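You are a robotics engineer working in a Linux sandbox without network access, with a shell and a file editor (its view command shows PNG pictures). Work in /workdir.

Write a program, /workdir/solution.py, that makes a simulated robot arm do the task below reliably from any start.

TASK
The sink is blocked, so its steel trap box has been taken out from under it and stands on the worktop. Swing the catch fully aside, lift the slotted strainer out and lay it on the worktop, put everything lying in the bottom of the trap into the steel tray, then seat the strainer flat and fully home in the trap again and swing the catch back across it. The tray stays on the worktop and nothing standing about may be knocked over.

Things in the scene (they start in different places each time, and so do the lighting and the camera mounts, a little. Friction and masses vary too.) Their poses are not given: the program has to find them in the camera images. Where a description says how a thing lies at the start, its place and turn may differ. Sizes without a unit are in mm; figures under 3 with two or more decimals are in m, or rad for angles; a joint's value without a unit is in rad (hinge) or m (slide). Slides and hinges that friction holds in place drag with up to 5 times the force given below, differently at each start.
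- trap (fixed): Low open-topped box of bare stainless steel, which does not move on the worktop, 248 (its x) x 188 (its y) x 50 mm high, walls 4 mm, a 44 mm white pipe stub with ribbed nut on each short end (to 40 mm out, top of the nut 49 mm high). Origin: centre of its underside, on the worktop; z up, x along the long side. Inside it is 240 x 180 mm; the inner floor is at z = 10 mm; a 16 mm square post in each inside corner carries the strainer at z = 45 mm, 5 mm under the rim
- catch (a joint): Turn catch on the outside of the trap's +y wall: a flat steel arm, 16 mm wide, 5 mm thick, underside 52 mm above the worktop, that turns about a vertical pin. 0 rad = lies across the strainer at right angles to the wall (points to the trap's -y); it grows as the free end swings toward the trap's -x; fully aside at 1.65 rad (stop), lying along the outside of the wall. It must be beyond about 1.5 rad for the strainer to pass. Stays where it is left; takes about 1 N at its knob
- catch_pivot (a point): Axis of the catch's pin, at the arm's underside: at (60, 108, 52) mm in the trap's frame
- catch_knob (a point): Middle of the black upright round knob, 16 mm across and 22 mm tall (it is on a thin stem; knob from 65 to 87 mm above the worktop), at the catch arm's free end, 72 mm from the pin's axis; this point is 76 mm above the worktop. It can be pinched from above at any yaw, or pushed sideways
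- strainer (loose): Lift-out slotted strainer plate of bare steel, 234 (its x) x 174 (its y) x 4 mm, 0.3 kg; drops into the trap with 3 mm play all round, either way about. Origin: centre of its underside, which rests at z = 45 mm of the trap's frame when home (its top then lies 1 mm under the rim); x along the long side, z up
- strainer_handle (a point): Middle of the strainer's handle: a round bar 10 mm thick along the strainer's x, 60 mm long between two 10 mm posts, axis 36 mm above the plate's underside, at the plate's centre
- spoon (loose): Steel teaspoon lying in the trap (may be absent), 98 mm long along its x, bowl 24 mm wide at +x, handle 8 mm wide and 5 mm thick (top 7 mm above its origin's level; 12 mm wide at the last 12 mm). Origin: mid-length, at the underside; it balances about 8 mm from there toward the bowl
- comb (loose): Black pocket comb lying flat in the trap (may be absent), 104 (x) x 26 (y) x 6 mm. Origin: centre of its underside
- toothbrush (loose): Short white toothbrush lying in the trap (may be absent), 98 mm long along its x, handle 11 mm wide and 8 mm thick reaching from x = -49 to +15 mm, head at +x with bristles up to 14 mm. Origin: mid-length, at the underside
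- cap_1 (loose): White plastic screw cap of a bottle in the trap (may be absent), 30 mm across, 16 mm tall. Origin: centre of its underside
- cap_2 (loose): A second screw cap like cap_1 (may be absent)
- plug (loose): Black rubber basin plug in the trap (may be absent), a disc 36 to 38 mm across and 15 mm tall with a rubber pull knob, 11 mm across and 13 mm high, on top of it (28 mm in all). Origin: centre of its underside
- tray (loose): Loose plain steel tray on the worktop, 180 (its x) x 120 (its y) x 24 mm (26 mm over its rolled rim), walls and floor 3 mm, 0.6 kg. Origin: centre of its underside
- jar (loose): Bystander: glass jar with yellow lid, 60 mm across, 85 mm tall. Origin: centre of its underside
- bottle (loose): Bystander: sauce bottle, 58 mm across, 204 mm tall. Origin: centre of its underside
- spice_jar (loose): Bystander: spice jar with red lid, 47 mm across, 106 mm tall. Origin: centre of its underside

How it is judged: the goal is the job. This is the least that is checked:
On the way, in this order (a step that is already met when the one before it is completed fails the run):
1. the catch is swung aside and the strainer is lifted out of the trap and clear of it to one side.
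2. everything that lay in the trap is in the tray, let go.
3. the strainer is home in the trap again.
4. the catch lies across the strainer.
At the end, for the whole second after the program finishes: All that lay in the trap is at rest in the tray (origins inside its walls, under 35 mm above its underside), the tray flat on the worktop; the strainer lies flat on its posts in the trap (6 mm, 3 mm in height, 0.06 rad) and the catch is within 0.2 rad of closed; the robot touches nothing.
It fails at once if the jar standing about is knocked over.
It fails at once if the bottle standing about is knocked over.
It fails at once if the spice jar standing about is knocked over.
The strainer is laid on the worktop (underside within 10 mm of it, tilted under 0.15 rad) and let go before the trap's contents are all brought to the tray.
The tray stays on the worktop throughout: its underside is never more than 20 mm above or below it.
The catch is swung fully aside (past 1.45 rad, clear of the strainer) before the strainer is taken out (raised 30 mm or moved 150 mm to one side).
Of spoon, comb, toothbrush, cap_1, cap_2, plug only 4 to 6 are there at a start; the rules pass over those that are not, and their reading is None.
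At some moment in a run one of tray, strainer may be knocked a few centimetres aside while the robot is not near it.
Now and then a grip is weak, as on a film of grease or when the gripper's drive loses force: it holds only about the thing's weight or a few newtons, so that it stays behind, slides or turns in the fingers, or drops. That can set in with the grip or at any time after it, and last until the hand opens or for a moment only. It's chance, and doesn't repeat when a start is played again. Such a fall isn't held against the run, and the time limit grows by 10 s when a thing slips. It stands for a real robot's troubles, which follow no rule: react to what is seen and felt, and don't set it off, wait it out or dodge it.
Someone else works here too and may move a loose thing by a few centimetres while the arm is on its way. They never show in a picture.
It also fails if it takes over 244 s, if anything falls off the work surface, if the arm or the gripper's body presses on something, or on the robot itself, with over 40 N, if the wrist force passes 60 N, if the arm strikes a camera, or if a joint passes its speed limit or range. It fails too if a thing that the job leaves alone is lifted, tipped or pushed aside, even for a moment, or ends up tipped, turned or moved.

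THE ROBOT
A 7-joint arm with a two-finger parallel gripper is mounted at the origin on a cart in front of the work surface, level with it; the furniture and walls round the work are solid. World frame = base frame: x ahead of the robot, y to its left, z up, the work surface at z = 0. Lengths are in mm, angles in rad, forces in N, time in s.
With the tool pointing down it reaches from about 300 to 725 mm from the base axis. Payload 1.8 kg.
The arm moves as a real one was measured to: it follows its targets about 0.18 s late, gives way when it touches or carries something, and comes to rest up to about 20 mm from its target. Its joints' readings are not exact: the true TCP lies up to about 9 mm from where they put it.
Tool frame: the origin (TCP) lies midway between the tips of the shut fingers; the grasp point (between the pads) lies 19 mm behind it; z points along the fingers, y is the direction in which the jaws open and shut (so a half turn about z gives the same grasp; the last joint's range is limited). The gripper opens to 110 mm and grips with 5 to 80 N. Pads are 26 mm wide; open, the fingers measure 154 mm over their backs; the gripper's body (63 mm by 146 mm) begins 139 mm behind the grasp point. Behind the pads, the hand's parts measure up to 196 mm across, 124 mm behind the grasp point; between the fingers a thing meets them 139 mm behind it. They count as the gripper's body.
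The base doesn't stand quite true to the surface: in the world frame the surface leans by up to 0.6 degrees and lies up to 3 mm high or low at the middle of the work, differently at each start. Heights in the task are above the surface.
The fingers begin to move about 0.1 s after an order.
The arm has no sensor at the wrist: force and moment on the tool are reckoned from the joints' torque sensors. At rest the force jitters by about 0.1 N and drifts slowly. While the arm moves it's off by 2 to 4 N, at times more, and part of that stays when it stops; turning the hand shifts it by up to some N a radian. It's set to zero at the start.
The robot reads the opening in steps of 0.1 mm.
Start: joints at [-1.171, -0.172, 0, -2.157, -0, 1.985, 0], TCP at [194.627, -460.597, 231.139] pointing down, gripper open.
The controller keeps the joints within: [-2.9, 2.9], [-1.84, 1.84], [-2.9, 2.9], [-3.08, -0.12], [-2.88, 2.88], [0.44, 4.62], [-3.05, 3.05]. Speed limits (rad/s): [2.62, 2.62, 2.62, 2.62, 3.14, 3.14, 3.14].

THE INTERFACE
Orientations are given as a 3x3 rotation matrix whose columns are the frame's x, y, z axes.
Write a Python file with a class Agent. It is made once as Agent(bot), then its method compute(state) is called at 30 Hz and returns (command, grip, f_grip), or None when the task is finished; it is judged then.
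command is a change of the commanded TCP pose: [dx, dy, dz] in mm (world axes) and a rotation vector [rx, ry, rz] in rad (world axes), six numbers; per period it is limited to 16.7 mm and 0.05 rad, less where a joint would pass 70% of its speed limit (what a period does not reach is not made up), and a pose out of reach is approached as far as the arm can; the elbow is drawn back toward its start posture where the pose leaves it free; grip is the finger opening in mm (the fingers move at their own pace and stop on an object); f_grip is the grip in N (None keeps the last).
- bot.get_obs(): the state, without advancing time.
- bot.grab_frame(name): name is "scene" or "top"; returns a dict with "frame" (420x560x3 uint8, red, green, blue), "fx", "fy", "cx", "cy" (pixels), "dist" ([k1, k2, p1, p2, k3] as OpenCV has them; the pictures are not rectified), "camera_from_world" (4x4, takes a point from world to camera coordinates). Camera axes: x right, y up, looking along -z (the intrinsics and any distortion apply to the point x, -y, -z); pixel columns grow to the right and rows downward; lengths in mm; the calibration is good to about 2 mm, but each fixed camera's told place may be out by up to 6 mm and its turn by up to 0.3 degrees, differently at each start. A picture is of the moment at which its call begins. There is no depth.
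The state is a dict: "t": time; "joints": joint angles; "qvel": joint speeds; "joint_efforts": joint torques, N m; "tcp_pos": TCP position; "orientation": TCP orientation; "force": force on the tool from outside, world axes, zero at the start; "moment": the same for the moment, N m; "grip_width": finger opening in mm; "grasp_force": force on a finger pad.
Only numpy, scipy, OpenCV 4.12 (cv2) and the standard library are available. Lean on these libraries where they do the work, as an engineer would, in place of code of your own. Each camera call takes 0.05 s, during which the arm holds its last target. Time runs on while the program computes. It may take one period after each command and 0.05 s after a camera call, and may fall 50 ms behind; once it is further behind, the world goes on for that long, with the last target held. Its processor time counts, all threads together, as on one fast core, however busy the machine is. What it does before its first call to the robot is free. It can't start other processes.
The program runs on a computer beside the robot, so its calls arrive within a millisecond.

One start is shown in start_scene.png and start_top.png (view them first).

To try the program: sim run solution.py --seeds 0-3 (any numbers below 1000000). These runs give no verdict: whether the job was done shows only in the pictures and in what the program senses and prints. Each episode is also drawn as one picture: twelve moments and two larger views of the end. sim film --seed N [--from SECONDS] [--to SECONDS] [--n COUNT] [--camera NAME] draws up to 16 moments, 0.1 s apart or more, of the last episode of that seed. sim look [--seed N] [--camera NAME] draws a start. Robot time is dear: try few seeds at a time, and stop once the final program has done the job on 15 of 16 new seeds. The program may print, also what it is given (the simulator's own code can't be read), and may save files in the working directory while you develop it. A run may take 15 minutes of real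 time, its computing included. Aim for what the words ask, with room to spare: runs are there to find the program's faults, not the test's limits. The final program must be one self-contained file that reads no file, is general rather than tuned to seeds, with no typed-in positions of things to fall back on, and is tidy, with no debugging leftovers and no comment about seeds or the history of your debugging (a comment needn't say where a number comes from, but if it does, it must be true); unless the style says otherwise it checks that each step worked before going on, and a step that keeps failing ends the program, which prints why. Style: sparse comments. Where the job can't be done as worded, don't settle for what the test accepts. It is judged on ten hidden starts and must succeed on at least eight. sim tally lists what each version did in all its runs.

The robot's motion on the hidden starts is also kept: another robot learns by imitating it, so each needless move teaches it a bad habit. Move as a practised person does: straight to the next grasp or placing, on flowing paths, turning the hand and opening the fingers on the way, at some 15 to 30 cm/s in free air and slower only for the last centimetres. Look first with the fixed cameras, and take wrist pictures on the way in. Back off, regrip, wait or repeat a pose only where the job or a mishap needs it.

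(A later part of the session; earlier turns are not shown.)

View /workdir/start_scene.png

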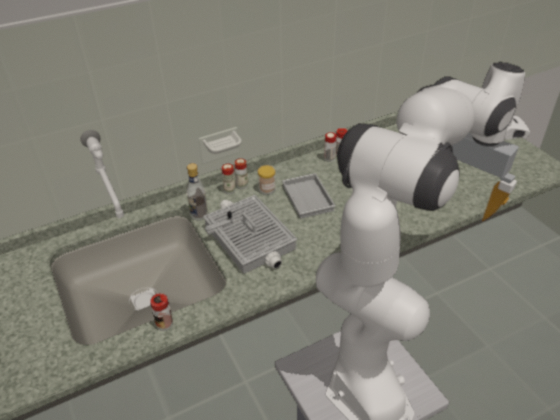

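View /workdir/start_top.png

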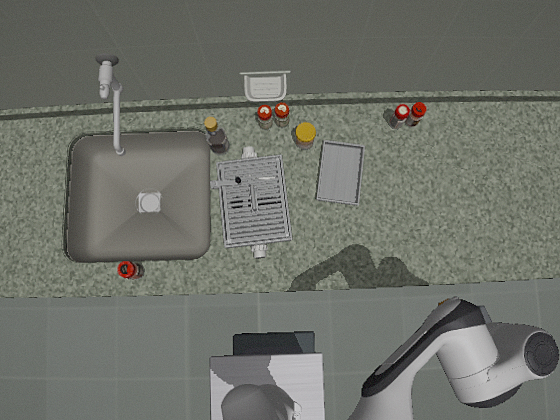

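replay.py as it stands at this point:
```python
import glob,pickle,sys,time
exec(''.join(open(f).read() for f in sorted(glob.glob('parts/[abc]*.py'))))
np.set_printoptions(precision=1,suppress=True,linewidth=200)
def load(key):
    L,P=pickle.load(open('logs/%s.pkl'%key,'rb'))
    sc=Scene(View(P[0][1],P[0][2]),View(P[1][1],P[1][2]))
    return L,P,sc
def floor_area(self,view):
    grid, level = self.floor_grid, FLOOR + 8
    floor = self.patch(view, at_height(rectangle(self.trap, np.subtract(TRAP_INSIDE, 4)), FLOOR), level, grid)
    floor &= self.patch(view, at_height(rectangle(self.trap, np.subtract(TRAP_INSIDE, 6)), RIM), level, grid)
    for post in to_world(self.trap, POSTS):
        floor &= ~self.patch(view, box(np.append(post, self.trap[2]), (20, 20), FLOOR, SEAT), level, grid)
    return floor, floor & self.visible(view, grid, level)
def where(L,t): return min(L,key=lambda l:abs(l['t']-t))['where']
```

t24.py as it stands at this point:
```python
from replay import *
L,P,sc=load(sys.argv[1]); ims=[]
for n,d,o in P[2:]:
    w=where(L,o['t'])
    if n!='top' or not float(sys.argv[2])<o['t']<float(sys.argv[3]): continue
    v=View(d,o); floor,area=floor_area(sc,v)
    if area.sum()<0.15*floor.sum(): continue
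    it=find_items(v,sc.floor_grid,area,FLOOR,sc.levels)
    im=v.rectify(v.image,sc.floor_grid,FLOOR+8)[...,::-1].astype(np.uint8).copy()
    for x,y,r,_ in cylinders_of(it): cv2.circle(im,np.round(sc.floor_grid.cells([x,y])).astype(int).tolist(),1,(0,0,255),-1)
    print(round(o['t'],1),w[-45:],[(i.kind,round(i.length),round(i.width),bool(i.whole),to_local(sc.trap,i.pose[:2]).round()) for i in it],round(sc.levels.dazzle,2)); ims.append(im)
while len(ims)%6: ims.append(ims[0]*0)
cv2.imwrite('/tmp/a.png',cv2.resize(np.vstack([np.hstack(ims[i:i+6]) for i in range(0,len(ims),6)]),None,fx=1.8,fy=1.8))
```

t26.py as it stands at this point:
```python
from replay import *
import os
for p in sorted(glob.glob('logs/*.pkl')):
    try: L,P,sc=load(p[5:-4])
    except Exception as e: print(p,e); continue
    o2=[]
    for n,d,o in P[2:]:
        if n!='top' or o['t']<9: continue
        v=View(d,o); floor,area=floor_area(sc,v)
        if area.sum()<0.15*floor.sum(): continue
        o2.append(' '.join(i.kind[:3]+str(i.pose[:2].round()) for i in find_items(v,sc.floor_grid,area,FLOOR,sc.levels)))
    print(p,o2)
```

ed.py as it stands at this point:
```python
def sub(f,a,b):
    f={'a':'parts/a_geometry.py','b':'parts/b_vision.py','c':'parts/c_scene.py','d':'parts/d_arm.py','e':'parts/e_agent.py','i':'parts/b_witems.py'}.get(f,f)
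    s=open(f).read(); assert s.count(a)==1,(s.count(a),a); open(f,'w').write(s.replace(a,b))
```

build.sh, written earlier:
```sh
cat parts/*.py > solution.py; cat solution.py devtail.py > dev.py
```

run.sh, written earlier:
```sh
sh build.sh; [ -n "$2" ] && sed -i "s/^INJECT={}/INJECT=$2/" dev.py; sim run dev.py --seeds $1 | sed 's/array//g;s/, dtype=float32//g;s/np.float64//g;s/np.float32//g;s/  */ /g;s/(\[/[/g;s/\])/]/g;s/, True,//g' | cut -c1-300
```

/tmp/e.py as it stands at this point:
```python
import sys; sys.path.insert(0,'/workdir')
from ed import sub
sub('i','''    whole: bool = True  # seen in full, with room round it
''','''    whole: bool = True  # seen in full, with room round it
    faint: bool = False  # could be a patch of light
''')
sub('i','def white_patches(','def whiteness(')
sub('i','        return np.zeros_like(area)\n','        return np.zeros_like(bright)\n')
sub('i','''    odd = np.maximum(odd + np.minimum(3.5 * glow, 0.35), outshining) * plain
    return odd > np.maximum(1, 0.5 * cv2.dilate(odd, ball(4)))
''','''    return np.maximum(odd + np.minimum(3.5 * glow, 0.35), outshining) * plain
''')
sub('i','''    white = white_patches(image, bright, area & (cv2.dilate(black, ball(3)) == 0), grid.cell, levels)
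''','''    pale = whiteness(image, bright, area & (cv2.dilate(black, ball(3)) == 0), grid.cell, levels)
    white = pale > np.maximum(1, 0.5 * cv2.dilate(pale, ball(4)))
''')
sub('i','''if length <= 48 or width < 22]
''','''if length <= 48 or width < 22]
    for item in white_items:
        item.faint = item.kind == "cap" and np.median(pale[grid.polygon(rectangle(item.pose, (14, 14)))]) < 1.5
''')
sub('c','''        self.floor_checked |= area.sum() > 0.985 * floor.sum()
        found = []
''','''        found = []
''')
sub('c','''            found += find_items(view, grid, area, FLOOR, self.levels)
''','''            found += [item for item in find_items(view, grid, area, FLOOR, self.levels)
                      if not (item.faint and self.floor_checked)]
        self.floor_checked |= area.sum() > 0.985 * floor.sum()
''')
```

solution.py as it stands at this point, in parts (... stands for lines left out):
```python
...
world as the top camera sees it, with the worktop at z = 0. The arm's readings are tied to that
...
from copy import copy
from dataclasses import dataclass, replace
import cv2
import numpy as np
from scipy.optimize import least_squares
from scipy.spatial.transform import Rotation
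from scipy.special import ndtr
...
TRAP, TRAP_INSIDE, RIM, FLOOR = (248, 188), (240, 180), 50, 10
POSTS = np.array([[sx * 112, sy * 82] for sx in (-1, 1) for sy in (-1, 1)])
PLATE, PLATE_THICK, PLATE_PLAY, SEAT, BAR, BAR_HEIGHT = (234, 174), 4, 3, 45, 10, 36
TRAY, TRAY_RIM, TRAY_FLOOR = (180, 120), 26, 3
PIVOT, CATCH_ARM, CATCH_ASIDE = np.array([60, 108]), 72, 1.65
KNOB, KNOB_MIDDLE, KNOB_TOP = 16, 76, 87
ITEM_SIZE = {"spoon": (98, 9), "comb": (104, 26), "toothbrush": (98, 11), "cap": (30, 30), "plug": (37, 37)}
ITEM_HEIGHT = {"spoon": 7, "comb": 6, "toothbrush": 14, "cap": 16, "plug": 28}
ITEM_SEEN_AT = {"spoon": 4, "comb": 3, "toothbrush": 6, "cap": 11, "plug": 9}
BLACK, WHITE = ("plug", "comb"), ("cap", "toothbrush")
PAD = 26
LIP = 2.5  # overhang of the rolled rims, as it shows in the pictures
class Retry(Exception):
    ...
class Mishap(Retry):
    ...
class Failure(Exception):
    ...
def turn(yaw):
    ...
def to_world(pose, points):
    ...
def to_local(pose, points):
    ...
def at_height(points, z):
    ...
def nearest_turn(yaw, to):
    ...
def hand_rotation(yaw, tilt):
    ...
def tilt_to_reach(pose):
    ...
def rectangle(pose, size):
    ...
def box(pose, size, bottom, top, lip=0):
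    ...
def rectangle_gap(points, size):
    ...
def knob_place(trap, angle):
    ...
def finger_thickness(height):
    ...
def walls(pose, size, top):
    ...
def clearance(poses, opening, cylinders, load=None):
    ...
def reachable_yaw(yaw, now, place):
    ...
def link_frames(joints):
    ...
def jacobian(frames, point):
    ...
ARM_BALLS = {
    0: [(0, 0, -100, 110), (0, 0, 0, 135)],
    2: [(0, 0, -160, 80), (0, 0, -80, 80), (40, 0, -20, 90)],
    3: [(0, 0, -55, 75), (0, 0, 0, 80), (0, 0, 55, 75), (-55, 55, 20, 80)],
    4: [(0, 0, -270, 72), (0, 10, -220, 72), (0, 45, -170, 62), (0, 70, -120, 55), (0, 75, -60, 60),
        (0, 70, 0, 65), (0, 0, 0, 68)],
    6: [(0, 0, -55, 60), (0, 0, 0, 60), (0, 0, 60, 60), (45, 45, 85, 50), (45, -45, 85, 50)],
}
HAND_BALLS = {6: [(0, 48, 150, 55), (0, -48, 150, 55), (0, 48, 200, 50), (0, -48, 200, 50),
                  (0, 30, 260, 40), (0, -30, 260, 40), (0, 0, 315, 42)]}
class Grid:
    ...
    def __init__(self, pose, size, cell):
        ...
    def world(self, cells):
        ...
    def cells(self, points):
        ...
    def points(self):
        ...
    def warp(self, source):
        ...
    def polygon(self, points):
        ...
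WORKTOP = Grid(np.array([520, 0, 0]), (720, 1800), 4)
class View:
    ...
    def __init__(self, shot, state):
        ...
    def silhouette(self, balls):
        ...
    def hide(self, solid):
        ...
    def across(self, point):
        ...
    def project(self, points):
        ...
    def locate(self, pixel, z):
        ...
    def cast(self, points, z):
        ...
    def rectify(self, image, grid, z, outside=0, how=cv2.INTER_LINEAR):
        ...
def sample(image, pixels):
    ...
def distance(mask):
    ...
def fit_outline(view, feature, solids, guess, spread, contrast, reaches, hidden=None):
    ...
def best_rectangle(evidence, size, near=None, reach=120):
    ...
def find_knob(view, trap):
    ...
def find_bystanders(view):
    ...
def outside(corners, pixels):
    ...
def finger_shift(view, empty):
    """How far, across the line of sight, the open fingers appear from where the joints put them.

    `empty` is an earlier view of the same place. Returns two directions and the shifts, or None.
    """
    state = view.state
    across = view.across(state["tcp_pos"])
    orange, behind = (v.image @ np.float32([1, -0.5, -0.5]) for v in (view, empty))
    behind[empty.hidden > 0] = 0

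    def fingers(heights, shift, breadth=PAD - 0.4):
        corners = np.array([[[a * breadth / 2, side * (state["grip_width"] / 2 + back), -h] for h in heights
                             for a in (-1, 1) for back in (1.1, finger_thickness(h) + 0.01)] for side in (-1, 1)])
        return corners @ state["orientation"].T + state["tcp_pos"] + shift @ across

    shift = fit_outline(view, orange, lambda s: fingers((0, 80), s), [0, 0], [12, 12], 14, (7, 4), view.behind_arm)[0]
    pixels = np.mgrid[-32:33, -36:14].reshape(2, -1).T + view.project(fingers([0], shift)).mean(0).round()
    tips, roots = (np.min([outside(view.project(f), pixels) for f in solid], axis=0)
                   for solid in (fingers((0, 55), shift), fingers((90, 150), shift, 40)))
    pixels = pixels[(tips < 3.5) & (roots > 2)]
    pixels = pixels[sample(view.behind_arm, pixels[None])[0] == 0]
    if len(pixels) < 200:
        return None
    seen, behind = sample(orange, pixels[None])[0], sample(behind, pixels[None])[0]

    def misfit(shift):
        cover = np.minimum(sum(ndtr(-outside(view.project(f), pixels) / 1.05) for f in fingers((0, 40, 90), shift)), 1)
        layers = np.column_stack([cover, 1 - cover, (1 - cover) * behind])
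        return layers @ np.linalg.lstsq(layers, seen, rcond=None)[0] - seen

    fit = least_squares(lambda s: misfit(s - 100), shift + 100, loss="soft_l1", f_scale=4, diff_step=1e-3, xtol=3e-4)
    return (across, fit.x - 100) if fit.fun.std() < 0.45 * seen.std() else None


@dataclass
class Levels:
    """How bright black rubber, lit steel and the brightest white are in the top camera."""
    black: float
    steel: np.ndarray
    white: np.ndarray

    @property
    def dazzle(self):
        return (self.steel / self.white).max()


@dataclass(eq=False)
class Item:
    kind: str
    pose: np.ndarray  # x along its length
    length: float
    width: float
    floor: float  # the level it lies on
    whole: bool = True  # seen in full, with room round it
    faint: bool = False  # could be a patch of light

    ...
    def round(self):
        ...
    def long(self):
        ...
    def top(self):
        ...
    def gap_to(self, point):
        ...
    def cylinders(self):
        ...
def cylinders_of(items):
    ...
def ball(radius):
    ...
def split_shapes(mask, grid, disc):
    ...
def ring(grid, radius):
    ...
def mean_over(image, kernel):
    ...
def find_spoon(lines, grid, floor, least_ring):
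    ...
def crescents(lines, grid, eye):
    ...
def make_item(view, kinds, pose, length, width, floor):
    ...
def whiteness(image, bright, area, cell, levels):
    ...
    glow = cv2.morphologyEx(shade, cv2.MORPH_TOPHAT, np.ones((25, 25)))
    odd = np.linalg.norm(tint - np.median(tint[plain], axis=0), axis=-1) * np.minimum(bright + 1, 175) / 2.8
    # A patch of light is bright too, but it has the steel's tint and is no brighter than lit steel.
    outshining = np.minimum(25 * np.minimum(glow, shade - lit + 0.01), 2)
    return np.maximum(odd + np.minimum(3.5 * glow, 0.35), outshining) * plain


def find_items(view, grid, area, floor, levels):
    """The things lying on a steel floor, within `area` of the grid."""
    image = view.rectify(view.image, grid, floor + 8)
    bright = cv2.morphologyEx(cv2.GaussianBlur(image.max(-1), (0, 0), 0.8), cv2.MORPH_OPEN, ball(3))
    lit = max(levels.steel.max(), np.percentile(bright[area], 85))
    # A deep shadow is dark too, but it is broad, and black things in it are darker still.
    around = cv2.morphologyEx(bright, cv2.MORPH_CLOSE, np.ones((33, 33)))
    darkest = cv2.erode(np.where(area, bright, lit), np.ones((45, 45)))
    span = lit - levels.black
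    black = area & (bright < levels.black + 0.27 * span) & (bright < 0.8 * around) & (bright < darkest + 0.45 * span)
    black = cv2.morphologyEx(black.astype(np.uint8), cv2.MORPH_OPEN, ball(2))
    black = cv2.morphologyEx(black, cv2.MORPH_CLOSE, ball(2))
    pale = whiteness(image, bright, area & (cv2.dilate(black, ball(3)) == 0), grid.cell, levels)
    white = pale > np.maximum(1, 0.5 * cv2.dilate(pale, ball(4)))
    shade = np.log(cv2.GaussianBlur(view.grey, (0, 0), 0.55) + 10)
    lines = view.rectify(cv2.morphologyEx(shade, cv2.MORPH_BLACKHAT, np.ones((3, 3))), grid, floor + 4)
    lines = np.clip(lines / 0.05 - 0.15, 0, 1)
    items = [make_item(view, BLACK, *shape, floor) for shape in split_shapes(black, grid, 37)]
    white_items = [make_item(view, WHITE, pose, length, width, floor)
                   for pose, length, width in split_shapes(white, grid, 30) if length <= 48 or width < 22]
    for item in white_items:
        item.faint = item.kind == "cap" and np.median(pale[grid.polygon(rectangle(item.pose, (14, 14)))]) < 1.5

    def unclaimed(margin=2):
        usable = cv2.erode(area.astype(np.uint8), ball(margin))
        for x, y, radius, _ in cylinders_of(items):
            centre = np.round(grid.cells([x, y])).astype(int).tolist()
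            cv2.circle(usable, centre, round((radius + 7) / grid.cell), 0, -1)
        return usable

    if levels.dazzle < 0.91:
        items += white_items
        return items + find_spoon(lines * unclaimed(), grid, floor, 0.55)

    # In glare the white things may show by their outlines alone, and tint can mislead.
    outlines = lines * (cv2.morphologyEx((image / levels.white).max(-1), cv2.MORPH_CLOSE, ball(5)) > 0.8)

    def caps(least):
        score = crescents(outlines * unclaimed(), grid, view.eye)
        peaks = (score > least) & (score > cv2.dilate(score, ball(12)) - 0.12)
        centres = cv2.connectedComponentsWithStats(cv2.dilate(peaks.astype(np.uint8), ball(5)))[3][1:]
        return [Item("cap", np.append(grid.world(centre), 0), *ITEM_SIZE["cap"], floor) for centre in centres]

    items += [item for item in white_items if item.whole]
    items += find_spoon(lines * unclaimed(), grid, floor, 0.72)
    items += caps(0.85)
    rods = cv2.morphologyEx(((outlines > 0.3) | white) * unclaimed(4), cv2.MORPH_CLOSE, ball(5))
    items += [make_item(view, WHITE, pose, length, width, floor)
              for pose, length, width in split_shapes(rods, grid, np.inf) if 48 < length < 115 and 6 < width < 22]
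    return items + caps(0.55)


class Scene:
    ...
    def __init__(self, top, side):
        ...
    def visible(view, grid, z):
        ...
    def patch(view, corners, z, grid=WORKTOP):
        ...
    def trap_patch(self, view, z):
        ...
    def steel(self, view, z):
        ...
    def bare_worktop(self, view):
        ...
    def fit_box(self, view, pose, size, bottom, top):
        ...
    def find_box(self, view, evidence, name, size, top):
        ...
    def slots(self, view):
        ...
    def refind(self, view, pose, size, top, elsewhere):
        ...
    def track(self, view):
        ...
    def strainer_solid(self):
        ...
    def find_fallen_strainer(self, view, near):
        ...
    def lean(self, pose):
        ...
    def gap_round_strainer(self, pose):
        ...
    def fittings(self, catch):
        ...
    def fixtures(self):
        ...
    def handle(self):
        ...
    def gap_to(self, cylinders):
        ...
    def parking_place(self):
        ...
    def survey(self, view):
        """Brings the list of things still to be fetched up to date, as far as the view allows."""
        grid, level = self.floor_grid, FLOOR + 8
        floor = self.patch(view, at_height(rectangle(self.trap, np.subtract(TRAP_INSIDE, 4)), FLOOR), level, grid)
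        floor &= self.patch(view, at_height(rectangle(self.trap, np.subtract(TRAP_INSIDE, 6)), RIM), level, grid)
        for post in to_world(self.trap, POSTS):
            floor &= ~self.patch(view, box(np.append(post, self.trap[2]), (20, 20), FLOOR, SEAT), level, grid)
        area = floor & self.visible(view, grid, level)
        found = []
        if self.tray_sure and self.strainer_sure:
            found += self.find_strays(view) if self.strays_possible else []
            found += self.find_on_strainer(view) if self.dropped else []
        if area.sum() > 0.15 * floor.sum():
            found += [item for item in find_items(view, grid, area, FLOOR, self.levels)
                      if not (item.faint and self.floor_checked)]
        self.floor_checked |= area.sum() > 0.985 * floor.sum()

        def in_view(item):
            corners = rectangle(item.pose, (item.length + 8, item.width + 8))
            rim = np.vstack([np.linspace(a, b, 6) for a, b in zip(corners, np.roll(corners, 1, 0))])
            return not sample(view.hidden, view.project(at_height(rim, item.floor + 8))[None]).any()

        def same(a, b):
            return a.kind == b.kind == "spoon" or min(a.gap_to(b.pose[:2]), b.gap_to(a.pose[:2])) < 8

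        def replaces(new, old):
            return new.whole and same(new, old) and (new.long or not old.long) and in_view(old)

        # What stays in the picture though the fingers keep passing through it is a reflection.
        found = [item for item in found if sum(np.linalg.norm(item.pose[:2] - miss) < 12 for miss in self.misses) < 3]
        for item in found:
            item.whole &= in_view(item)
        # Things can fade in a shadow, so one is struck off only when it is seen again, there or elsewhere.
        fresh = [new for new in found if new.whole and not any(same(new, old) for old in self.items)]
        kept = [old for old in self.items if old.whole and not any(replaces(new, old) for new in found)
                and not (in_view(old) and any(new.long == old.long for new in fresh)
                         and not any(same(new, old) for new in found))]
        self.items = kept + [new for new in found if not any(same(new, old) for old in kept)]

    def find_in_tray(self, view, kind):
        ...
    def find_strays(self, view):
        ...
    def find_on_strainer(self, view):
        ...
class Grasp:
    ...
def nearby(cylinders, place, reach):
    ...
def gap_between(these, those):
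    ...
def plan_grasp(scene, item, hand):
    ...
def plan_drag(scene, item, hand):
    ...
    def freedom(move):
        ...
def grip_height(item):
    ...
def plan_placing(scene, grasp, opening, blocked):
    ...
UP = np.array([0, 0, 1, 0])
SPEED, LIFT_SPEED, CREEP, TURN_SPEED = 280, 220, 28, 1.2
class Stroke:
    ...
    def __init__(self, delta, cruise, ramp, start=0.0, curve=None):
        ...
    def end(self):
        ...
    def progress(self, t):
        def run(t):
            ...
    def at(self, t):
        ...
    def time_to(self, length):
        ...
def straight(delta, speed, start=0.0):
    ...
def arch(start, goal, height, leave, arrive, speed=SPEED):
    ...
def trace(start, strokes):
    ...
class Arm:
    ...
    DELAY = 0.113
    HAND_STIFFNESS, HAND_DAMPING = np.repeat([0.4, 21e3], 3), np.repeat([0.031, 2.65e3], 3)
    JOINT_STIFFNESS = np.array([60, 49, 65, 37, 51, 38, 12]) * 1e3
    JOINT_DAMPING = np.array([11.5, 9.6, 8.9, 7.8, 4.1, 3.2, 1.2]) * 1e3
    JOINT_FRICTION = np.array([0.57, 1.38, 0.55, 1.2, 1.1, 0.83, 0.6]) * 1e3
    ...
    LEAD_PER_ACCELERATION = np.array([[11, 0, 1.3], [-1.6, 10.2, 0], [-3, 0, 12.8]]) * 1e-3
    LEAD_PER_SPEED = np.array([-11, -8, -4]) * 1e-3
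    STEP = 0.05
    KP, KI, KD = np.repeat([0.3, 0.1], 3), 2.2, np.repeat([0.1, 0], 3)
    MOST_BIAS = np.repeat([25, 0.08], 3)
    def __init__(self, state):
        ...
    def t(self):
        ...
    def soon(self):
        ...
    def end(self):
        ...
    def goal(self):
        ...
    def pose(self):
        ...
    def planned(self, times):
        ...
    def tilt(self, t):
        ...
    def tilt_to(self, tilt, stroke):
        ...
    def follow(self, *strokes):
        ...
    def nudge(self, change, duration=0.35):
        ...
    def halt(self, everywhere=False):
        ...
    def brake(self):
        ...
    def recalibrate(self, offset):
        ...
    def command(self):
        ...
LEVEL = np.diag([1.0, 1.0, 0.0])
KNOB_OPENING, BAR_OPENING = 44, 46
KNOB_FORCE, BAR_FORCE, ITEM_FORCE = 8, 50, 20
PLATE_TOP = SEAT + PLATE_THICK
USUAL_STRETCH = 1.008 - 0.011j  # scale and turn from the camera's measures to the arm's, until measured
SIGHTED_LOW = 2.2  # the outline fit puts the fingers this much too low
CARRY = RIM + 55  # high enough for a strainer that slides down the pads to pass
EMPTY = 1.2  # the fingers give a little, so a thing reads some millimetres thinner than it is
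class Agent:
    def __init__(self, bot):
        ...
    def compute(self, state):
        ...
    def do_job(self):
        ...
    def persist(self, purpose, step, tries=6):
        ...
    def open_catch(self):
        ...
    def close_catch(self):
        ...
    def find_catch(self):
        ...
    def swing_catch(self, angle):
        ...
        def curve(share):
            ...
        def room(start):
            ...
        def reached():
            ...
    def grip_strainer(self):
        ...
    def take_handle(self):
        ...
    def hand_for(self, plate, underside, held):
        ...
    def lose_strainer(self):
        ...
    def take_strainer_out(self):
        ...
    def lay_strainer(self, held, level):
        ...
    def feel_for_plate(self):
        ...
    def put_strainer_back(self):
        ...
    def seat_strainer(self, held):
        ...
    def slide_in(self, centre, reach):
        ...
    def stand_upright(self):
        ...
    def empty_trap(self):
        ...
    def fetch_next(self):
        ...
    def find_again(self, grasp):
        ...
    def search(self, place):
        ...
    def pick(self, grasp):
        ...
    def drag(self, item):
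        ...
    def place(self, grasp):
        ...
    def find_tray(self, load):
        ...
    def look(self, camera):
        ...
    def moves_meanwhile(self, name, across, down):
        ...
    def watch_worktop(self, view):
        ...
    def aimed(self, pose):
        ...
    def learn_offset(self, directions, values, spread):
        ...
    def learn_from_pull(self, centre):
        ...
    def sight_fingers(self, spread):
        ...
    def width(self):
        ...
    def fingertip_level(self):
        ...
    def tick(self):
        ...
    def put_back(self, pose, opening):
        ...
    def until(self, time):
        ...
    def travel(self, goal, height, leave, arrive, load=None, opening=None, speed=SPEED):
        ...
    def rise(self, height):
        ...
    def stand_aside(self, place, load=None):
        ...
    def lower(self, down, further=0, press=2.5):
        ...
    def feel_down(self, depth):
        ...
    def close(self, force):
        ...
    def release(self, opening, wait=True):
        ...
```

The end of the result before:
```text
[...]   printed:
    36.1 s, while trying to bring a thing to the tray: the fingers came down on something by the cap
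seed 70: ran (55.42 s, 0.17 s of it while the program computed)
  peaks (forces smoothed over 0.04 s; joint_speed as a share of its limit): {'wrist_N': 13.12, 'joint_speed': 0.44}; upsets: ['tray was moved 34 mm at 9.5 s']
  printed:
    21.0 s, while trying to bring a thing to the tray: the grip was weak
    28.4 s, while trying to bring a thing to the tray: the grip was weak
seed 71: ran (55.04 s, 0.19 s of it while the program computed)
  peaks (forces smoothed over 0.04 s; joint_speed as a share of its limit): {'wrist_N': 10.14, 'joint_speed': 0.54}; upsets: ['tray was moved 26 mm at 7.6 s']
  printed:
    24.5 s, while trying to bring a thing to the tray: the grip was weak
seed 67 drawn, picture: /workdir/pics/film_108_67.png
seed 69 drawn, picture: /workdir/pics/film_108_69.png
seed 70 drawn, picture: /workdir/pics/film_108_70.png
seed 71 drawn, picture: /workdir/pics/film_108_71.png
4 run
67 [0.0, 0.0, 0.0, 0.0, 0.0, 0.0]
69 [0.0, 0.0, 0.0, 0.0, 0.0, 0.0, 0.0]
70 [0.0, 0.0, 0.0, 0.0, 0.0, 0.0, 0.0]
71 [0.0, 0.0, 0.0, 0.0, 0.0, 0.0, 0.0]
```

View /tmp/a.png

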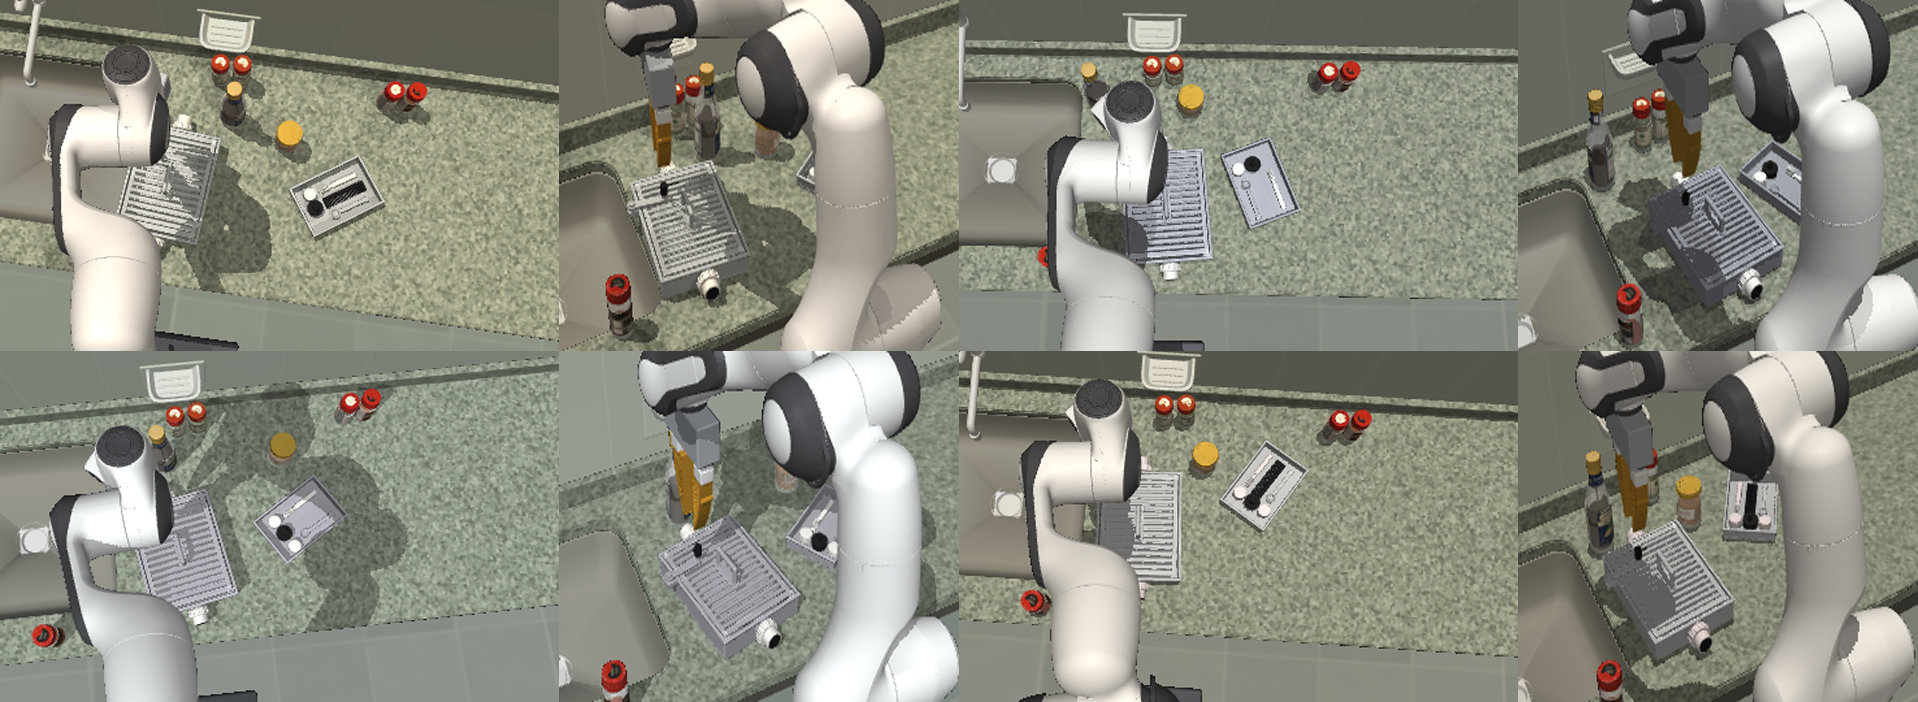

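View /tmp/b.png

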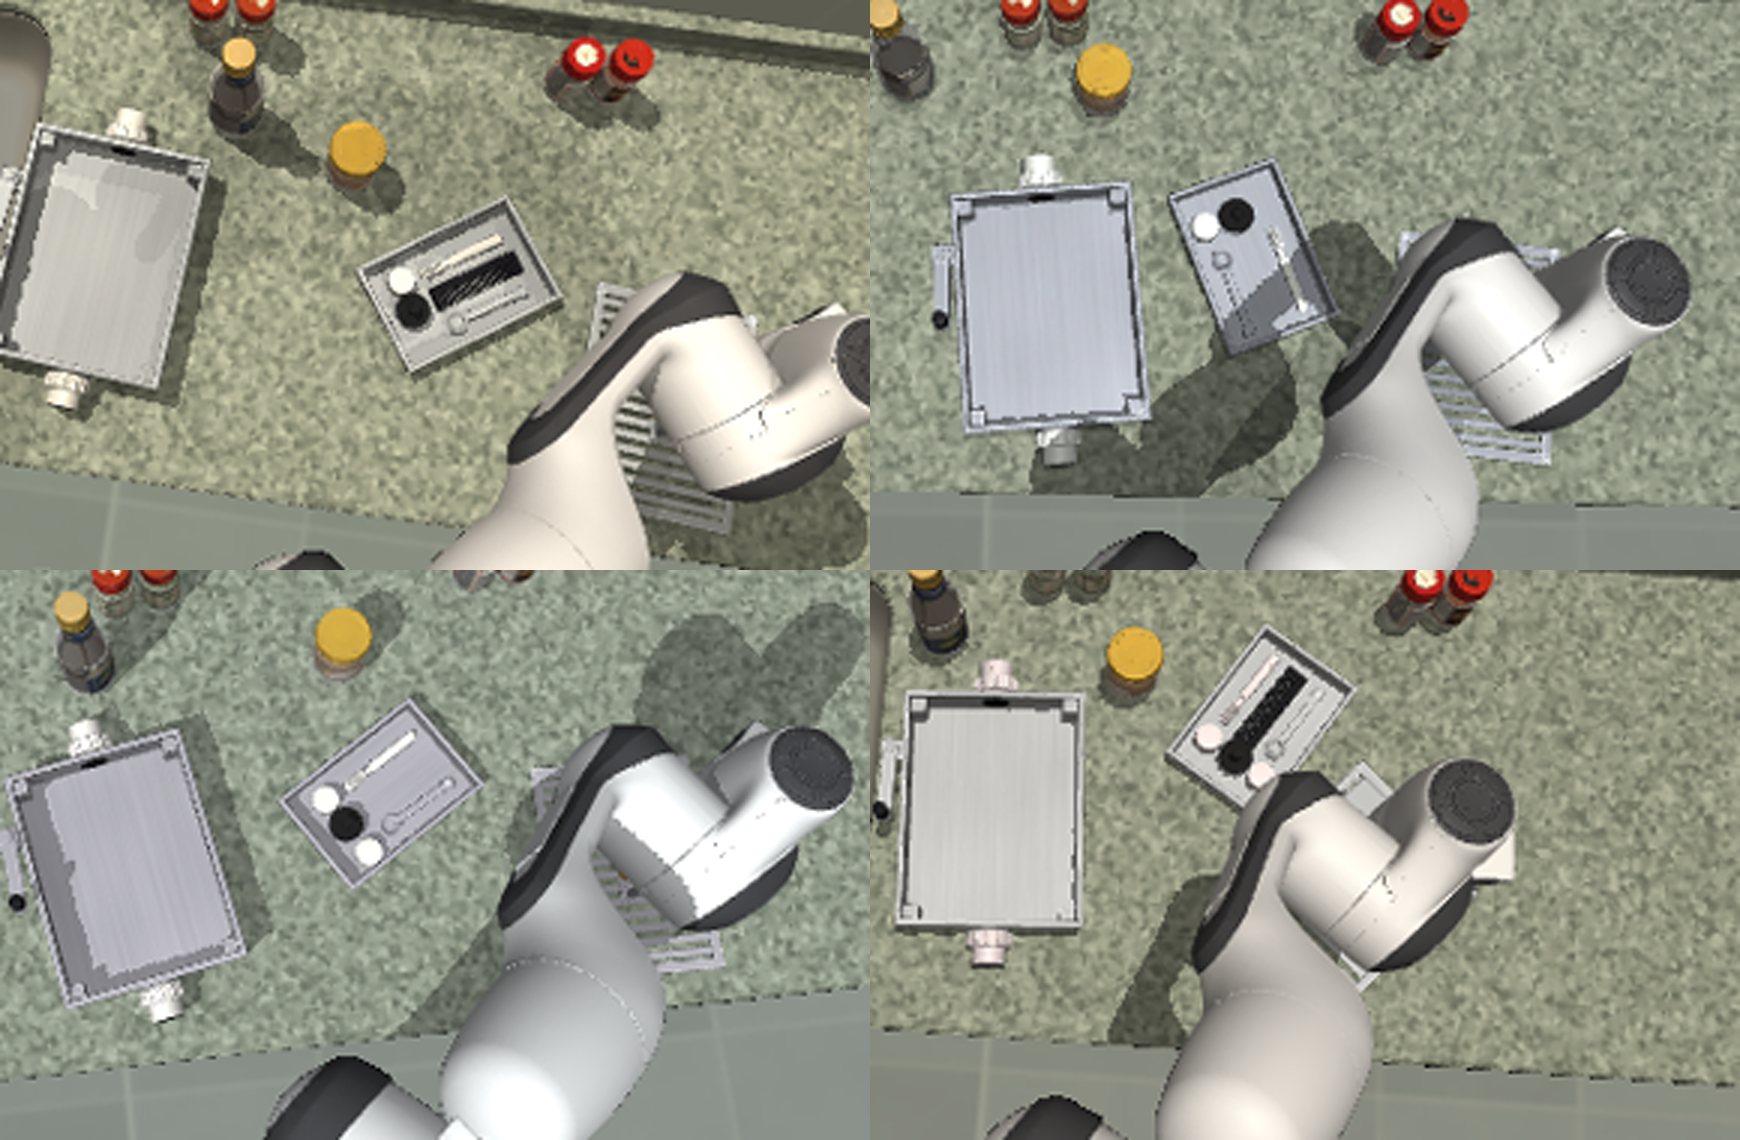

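```bash
cd /workdir && sh run.sh 67,69 | tee /tmp/r.txt; cat > t27.py <<'E'
import replay
from replay import *
ims=[]
for key in sys.argv[1:]:
    L,P,sc=load(key); print(key,round(float(sc.levels.dazzle),2))
    for n,d,o in P[2:]:
        w=where(L,o['t'])
        if n!='top' or o['t']<26 or not ('release' in w or 'search' in w or 'take_handle' in w): continue
        v=View(d,o); floor,area=floor_area(sc,v)
        if area.sum()<0.15*floor.sum(): continue
        it=find_items(v,sc.floor_grid,area,FLOOR,sc.levels)
        print(round(o['t'],1),w[-40:],'%.3f'%(area.sum()/floor.sum()),[(i.kind,round(i.length),round(i.width),bool(i.whole),bool(i.faint),to_local(sc.trap,i.pose[:2]).round().tolist()) for i in it])
        if any(i.kind=='cap' for i in it):
            im=v.rectify(v.image,sc.floor_grid,FLOOR+8)[...,::-1].astype(np.uint8).copy()
            for x,y,r,_ in cylinders_of(it): cv2.circle(im,np.round(sc.floor_grid.cells([x,y])).astype(int).tolist(),1,(0,0,255),-1)
            ims.append(im)
while len(ims)%4 or not ims: ims.append(np.zeros((127,167,3),np.uint8))
cv2.imwrite('/tmp/a.png',cv2.resize(np.vstack([np.hstack(ims[i:i+4]) for i in range(0,len(ims),4)]),None,fx=2.5,fy=2.5))
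E
python3 t27.py $(grep -o 'log [0-9]*' /tmp/r.txt | cut -c5-)
```

View /tmp/a.png

```text
seed 67: ran (64.43 s, 0.35 s of it while the program computed)
 peaks (forces smoothed over 0.04 s; joint_speed as a share of its limit): {'wrist_N': 13.1, 'joint_speed': 0.47}
 printed:
 50.9 s, while trying to bring a thing to the tray: the fingers found no cap
 log 201946
seed 69: ran (52.24 s, 0.33 s of it while the program computed)
 peaks (forces smoothed over 0.04 s; joint_speed as a share of its limit): {'wrist_N': 20.41, 'joint_speed': 0.47}; upsets: ['tray was moved 24 mm at 1.9 s']
 printed:
 37.3 s, while trying to bring a thing to the tray: the cap had to be drawn clear first
 log 197411
seed 67 drawn, picture: /workdir/pics/film_110_67.png
seed 69 drawn, picture: /workdir/pics/film_110_69.png
2 run
201946 0.87
30.5 ty_trap/persist/fetch_next/place/release 1.000 [('toothbrush', 76, 11, False, False, [-65.0, -43.0]), ('spoon', 98, 9, True, False, [69.0, -37.0])]
35.9 ty_trap/persist/fetch_next/place/release 1.000 [('toothbrush', 98, 11, True, False, [-66.0, -32.0])]
41.4 ty_trap/persist/fetch_next/place/release 1.000 [('cap', 30, 30, True, True, [-78.0, 60.0])]
43.8 ack/grip_strainer/take_handle/until/tick 1.000 [('cap', 30, 30, True, True, [62.0, 9.0]), ('cap', 30, 30, True, False, [69.0, 53.0])]
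44.3 ist/put_strainer_back/release/until/tick 1.000 [('cap', 30, 30, True, True, [64.0, 11.0]), ('cap', 30, 30, True, False, [69.0, 53.0])]
50.8 find_again/search/stand_aside/until/tick 1.000 []
53.3 ack/grip_strainer/take_handle/until/tick 1.000 [('toothbrush', 60, 17, False, False, [74.0, 41.0])]
197411 0.86
26.1 ty_trap/persist/fetch_next/place/release 0.307 []
30.7 ty_trap/persist/fetch_next/place/release 0.491 []
37.2 find_again/search/stand_aside/until/tick 1.000 []
39.3 ack/grip_strainer/take_handle/until/tick 1.000 []
```

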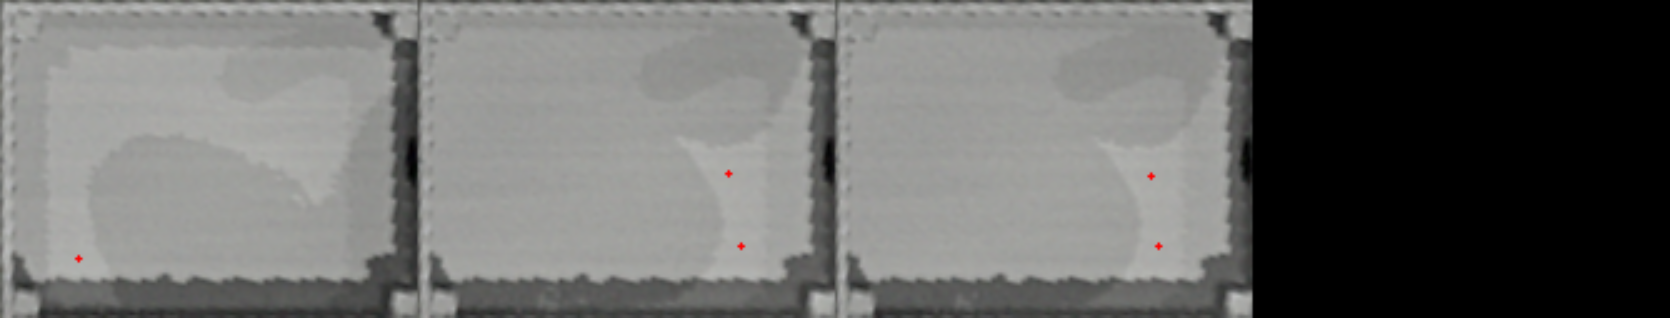

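```bash
cd /workdir && python3 t24.py 197411 8 27 | sed 's/array//g' | grep -v meanwhile; python3 - <<'E'
from replay import *
L,P,sc=load('197411')
for l in L:
    if 'drag' in l['where'] and abs(l['t']*2-round(l['t']*2))<0.034: print(round(l['t'],1),to_local(sc.trap,(l['tcp_pos']-l['offset'][:3])[:2]),l['tcp_pos'][2].round())
E
```

View /tmp/a.png

```text
10.4 ist/take_strainer_out/lay_strainer/until/tick [('plug', 37, 37, True, ([70., 52.])), ('cap', 30, 30, True, ([-66.,  54.])), ('toothbrush', 98, 11, True, ([ 72., -30.])), ('spoon', 98, 9, True, ([-67., -29.]))] 0.86
11.9 ersist/take_strainer_out/lay_strainer/release [('plug', 37, 37, True, ([70., 51.])), ('cap', 30, 30, True, ([-66.,  54.])), ('cap', 30, 30, True, ([-94., -65.])), ('toothbrush', 98, 11, True, ([ 72., -30.])), ('spoon', 98, 9, True, ([-67., -32.]))] 0.86
14.9 empty_trap/persist/fetch_next/pick/lower/tick [('toothbrush', 63, 12, False, ([ 69., -48.])), ('spoon', 98, 9, True, ([-66., -36.]))] 0.86
17.3 empty_trap/persist/fetch_next/place/release [('cap', 30, 30, True, ([-66.,  54.]))] 0.86
21.4 empty_trap/persist/fetch_next/place/release [('cap', 30, 30, True, ([-66.,  54.])), ('spoon', 98, 9, True, ([-67., -30.]))] 0.86
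23.7 empty_trap/persist/fetch_next/pick/lower/tick [('cap', 30, 30, True, ([-93., -66.])), ('spoon', 98, 9, True, ([-66., -36.]))] 0.86
26.1 empty_trap/persist/fetch_next/place/release [] 0.86
31.0 [  11.7 -199.7] 6.0
31.0 [  12.1 -199.7] 6.0
31.5 [   4.6 -187.5] 76.0
31.5 [   1.1 -182.8] 78.0
32.0 [-71.6 -88.5] 78.0
32.0 [-75.8 -83. ] 78.0
32.5 [-92.9 -62.5] 31.0
32.5 [-92.5 -62.7] 29.0
33.0 [-91.7 -62.6] 18.0
33.0 [-91.8 -62.5] 17.0
33.5 [-90.6 -62.5] 11.0
33.5 [-90.6 -62.4] 10.0
34.0 [-78.9 -52.2] 11.0
34.0 [-78.  -51.5] 11.0
34.5 [-70.6 -45.6] 11.0
34.5 [-70.6 -45.6] 11.0
35.0 [-69. -44.] 56.0
35.0 [-69.2 -43.9] 59.0
```

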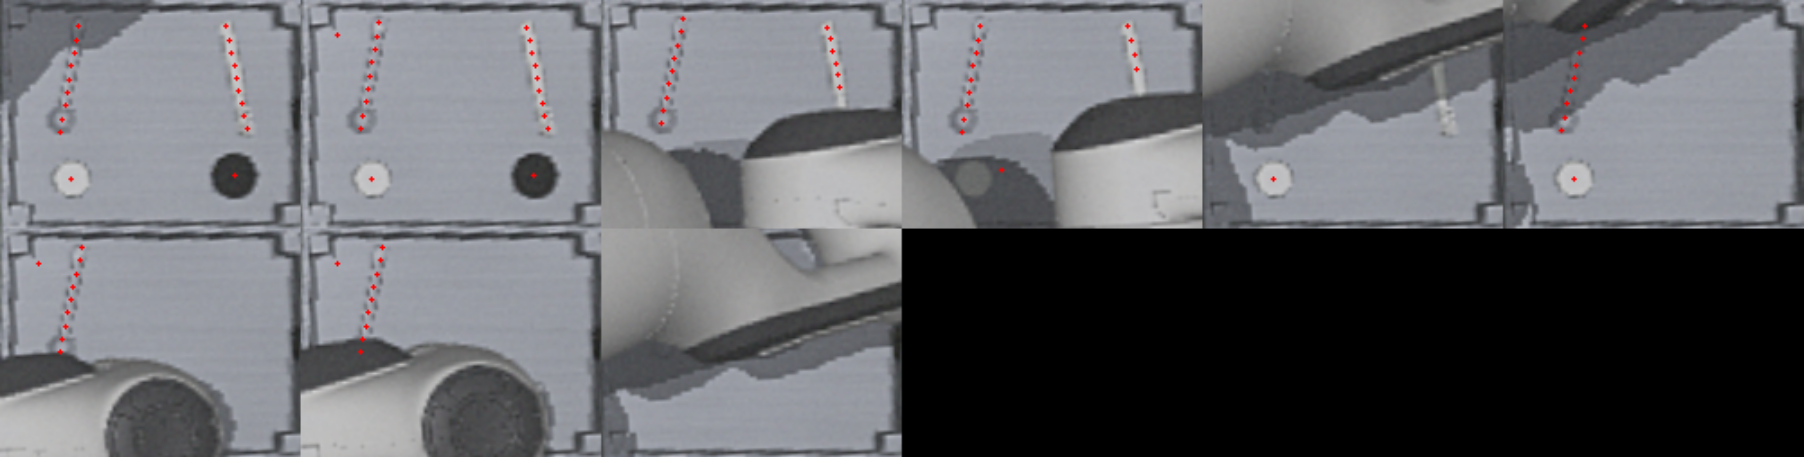

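```bash
cd /workdir && cat > t28.py <<'E'
import replay
from replay import *
import os
for p in sorted(glob.glob('logs/*.pkl'),key=os.path.getmtime):
    try: L,P,sc=load(p[5:-4])
    except Exception: continue
    out={}; g=sc.floor_grid
    for n,d,o in P[2:]:
        w=where(L,o['t'])
        if n!='top' or o['t']<9 or not ('release' in w or 'search' in w or 'take_handle' in w) or 'seat' in w: continue
        v=View(d,o); floor,area=floor_area(sc,v)
        if area.sum()<0.15*floor.sum(): continue
        im=cv2.blur(v.rectify(v.image,g,FLOOR+11),(3,3))
        for i in find_items(v,g,area,FLOOR,sc.levels):
            if i.kind=='cap' and i.whole:
                a=np.arange(0,6.28,np.pi/12); u=np.column_stack([np.cos(a),np.sin(a)])
                inner,outer=sample(im,g.cells(i.pose[:2]+np.array([8*u,22*u])))
                s=np.percentile(np.abs(outer-inner).max(-1),12)
                out.setdefault(tuple((to_local(sc.trap,i.pose[:2])/45).round().astype(int).tolist()),[]).append(round(float(s)))
    if out: print(p[5:-4],round(float(sc.levels.dazzle),2),list(out.values()))
E
python3 t28.py | sort -k2,2n
```

```text
194684 0.78 [[44, 43, 43, 44], [43, 42]]
190789 0.82 [[38, 35]]
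190734 0.83 [[38, 38, 39, 38, 38]]
193759 0.84 [[34, 35, 34]]
195166 0.84 [[26], [26, 37]]
191857 0.85 [[32, 32, 33, 32], [30, 29]]
192418 0.85 [[39], [39, 39, 20]]
192749 0.85 [[32, 32, 32]]
193873 0.85 [[34, 35, 36, 34, 35, 35], [36, 36]]
197411 0.86 [[37, 36, 36], [2]]
201946 0.87 [[30, 26, 4], [2, 1], [2, 2]]
191548 0.88 [[22, 22, 23, 22], [27, 29]]
192989 0.88 [[31, 31], [31, 31, 31]]
193741 0.89 [[33, 33, 32], [25, 25]]
195658 0.89 [[36, 37, 37, 37], [39, 38, 39, 38, 38]]
195273 0.9 [[30], [29, 27, 28, 29, 29]]
196630 0.9 [[20, 19, 20], [23]]
195696 0.92 [[23, 22, 23]]
199849 0.92 [[32, 32], [33, 53, 34, 53, 40, 50, 32]]
191631 0.94 [[17]]
194932 0.95 [[31, 31, 30, 31, 31, 31, 30], [29]]
195037 0.95 [[8, 8], [15, 15, 16, 15]]
191627 0.96 [[15, 15, 15, 14], [8, 8], [1]]
192640 0.97 [[15, 15], [10, 9, 9]]
188634 0.98 [[16, 15, 14], [12, 13], [12, 12, 12, 11, 12]]
189697 0.98 [[1, 1]]
190605 0.98 [[8]]
189518 0.99 [[1, 1, 0, 0, 1, 0], [3, 5, 5, 4, 4, 4, 5, 4, 5, 5, 5, 4]]
190071 0.99 [[2, 2, 1, 3, 2]]
192665 0.99 [[1, 1]]
197806 0.99 [[0, 1, 1, 1, 1]]
198313 0.99 [[1, 1, 1, 1], [1, 1, 1, 0, 1, 1]]
198421 0.99 [[5, 5], [6, 6, 6, 6]]
```

```bash
cd /workdir && python3 t26.py > /tmp/before.txt; cat > /tmp/e.py <<'E'
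import sys; sys.path.insert(0,'/workdir')
from ed import sub
sub('i','''    faint: bool = False  # could be a patch of light
''','')
sub('i','''    for item in white_items:
        item.faint = item.kind == "cap" and np.median(pale[grid.polygon(rectangle(item.pose, (14, 14)))]) < 1.5
''','')
sub('i','''        items += white_items
''','''        items += [item for item in white_items if item.kind != "cap" or stands_out(image, grid, item.pose)]
''')
sub('i','''def find_items(''','''def stands_out(image, grid, pose):
    """A cap differs from its surroundings all round, whereas a patch of light is open to some side."""
    ways = np.array([turn(angle)[0] for angle in np.arange(24) * np.pi / 12])
    inner, outer = sample(cv2.blur(image, (3, 3)), grid.cells(pose[:2] + np.array([8 * ways, 22 * ways])))
    return np.percentile(np.abs(outer - inner).max(-1), 18) > 9


def find_items(''')
sub('c','''            found += [item for item in find_items(view, grid, area, FLOOR, self.levels)
                      if not (item.faint and self.floor_checked)]
''','''            found += find_items(view, grid, area, FLOOR, self.levels)
''')
E
python3 /tmp/e.py; sh build.sh; python3 -m pyflakes solution.py; python3 t26.py > /tmp/after.txt 2>&1; python3 - <<'E'
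import re
from replay import *
for a,b in zip(open('/tmp/before.txt'),open('/tmp/after.txt')):
    if a!=b:
        k=a.split()[0]; L,P,sc=load(k[5:-4])
        for x,y in zip(eval(a[len(k):]),eval(b[len(k):])):
            f=lambda s:set(re.findall(r'\w+\[[^\]]*\]',s))
            for g in f(x)^f(y): print(k,'-' if g in f(x) else '+',g[:3],to_local(sc.trap,np.array(g[4:-1].split(),float)).round())
E
```

```text
logs/192418.pkl - cap [ -6. -59.]
logs/192749.pkl - cap [-5. -5.]
logs/193741.pkl - cap [-75.   7.]
logs/193741.pkl - cap [-76.   1.]
logs/193741.pkl - cap [-76.   4.]
logs/193873.pkl - cap [1. 2.]
logs/195273.pkl - cap [-63. -60.]
logs/195658.pkl - cap [-72.   1.]
logs/195658.pkl - cap [-80. -58.]
logs/197411.pkl - cap [-94. -66.]
logs/197411.pkl - cap [-93. -66.]
logs/197411.pkl - cap [-94. -65.]
logs/201946.pkl - cap [-78.  60.]
logs/201946.pkl - cap [62.  9.]
logs/201946.pkl - cap [69. 53.]
logs/201946.pkl - cap [64. 10.]
logs/201946.pkl - cap [69. 53.]
```

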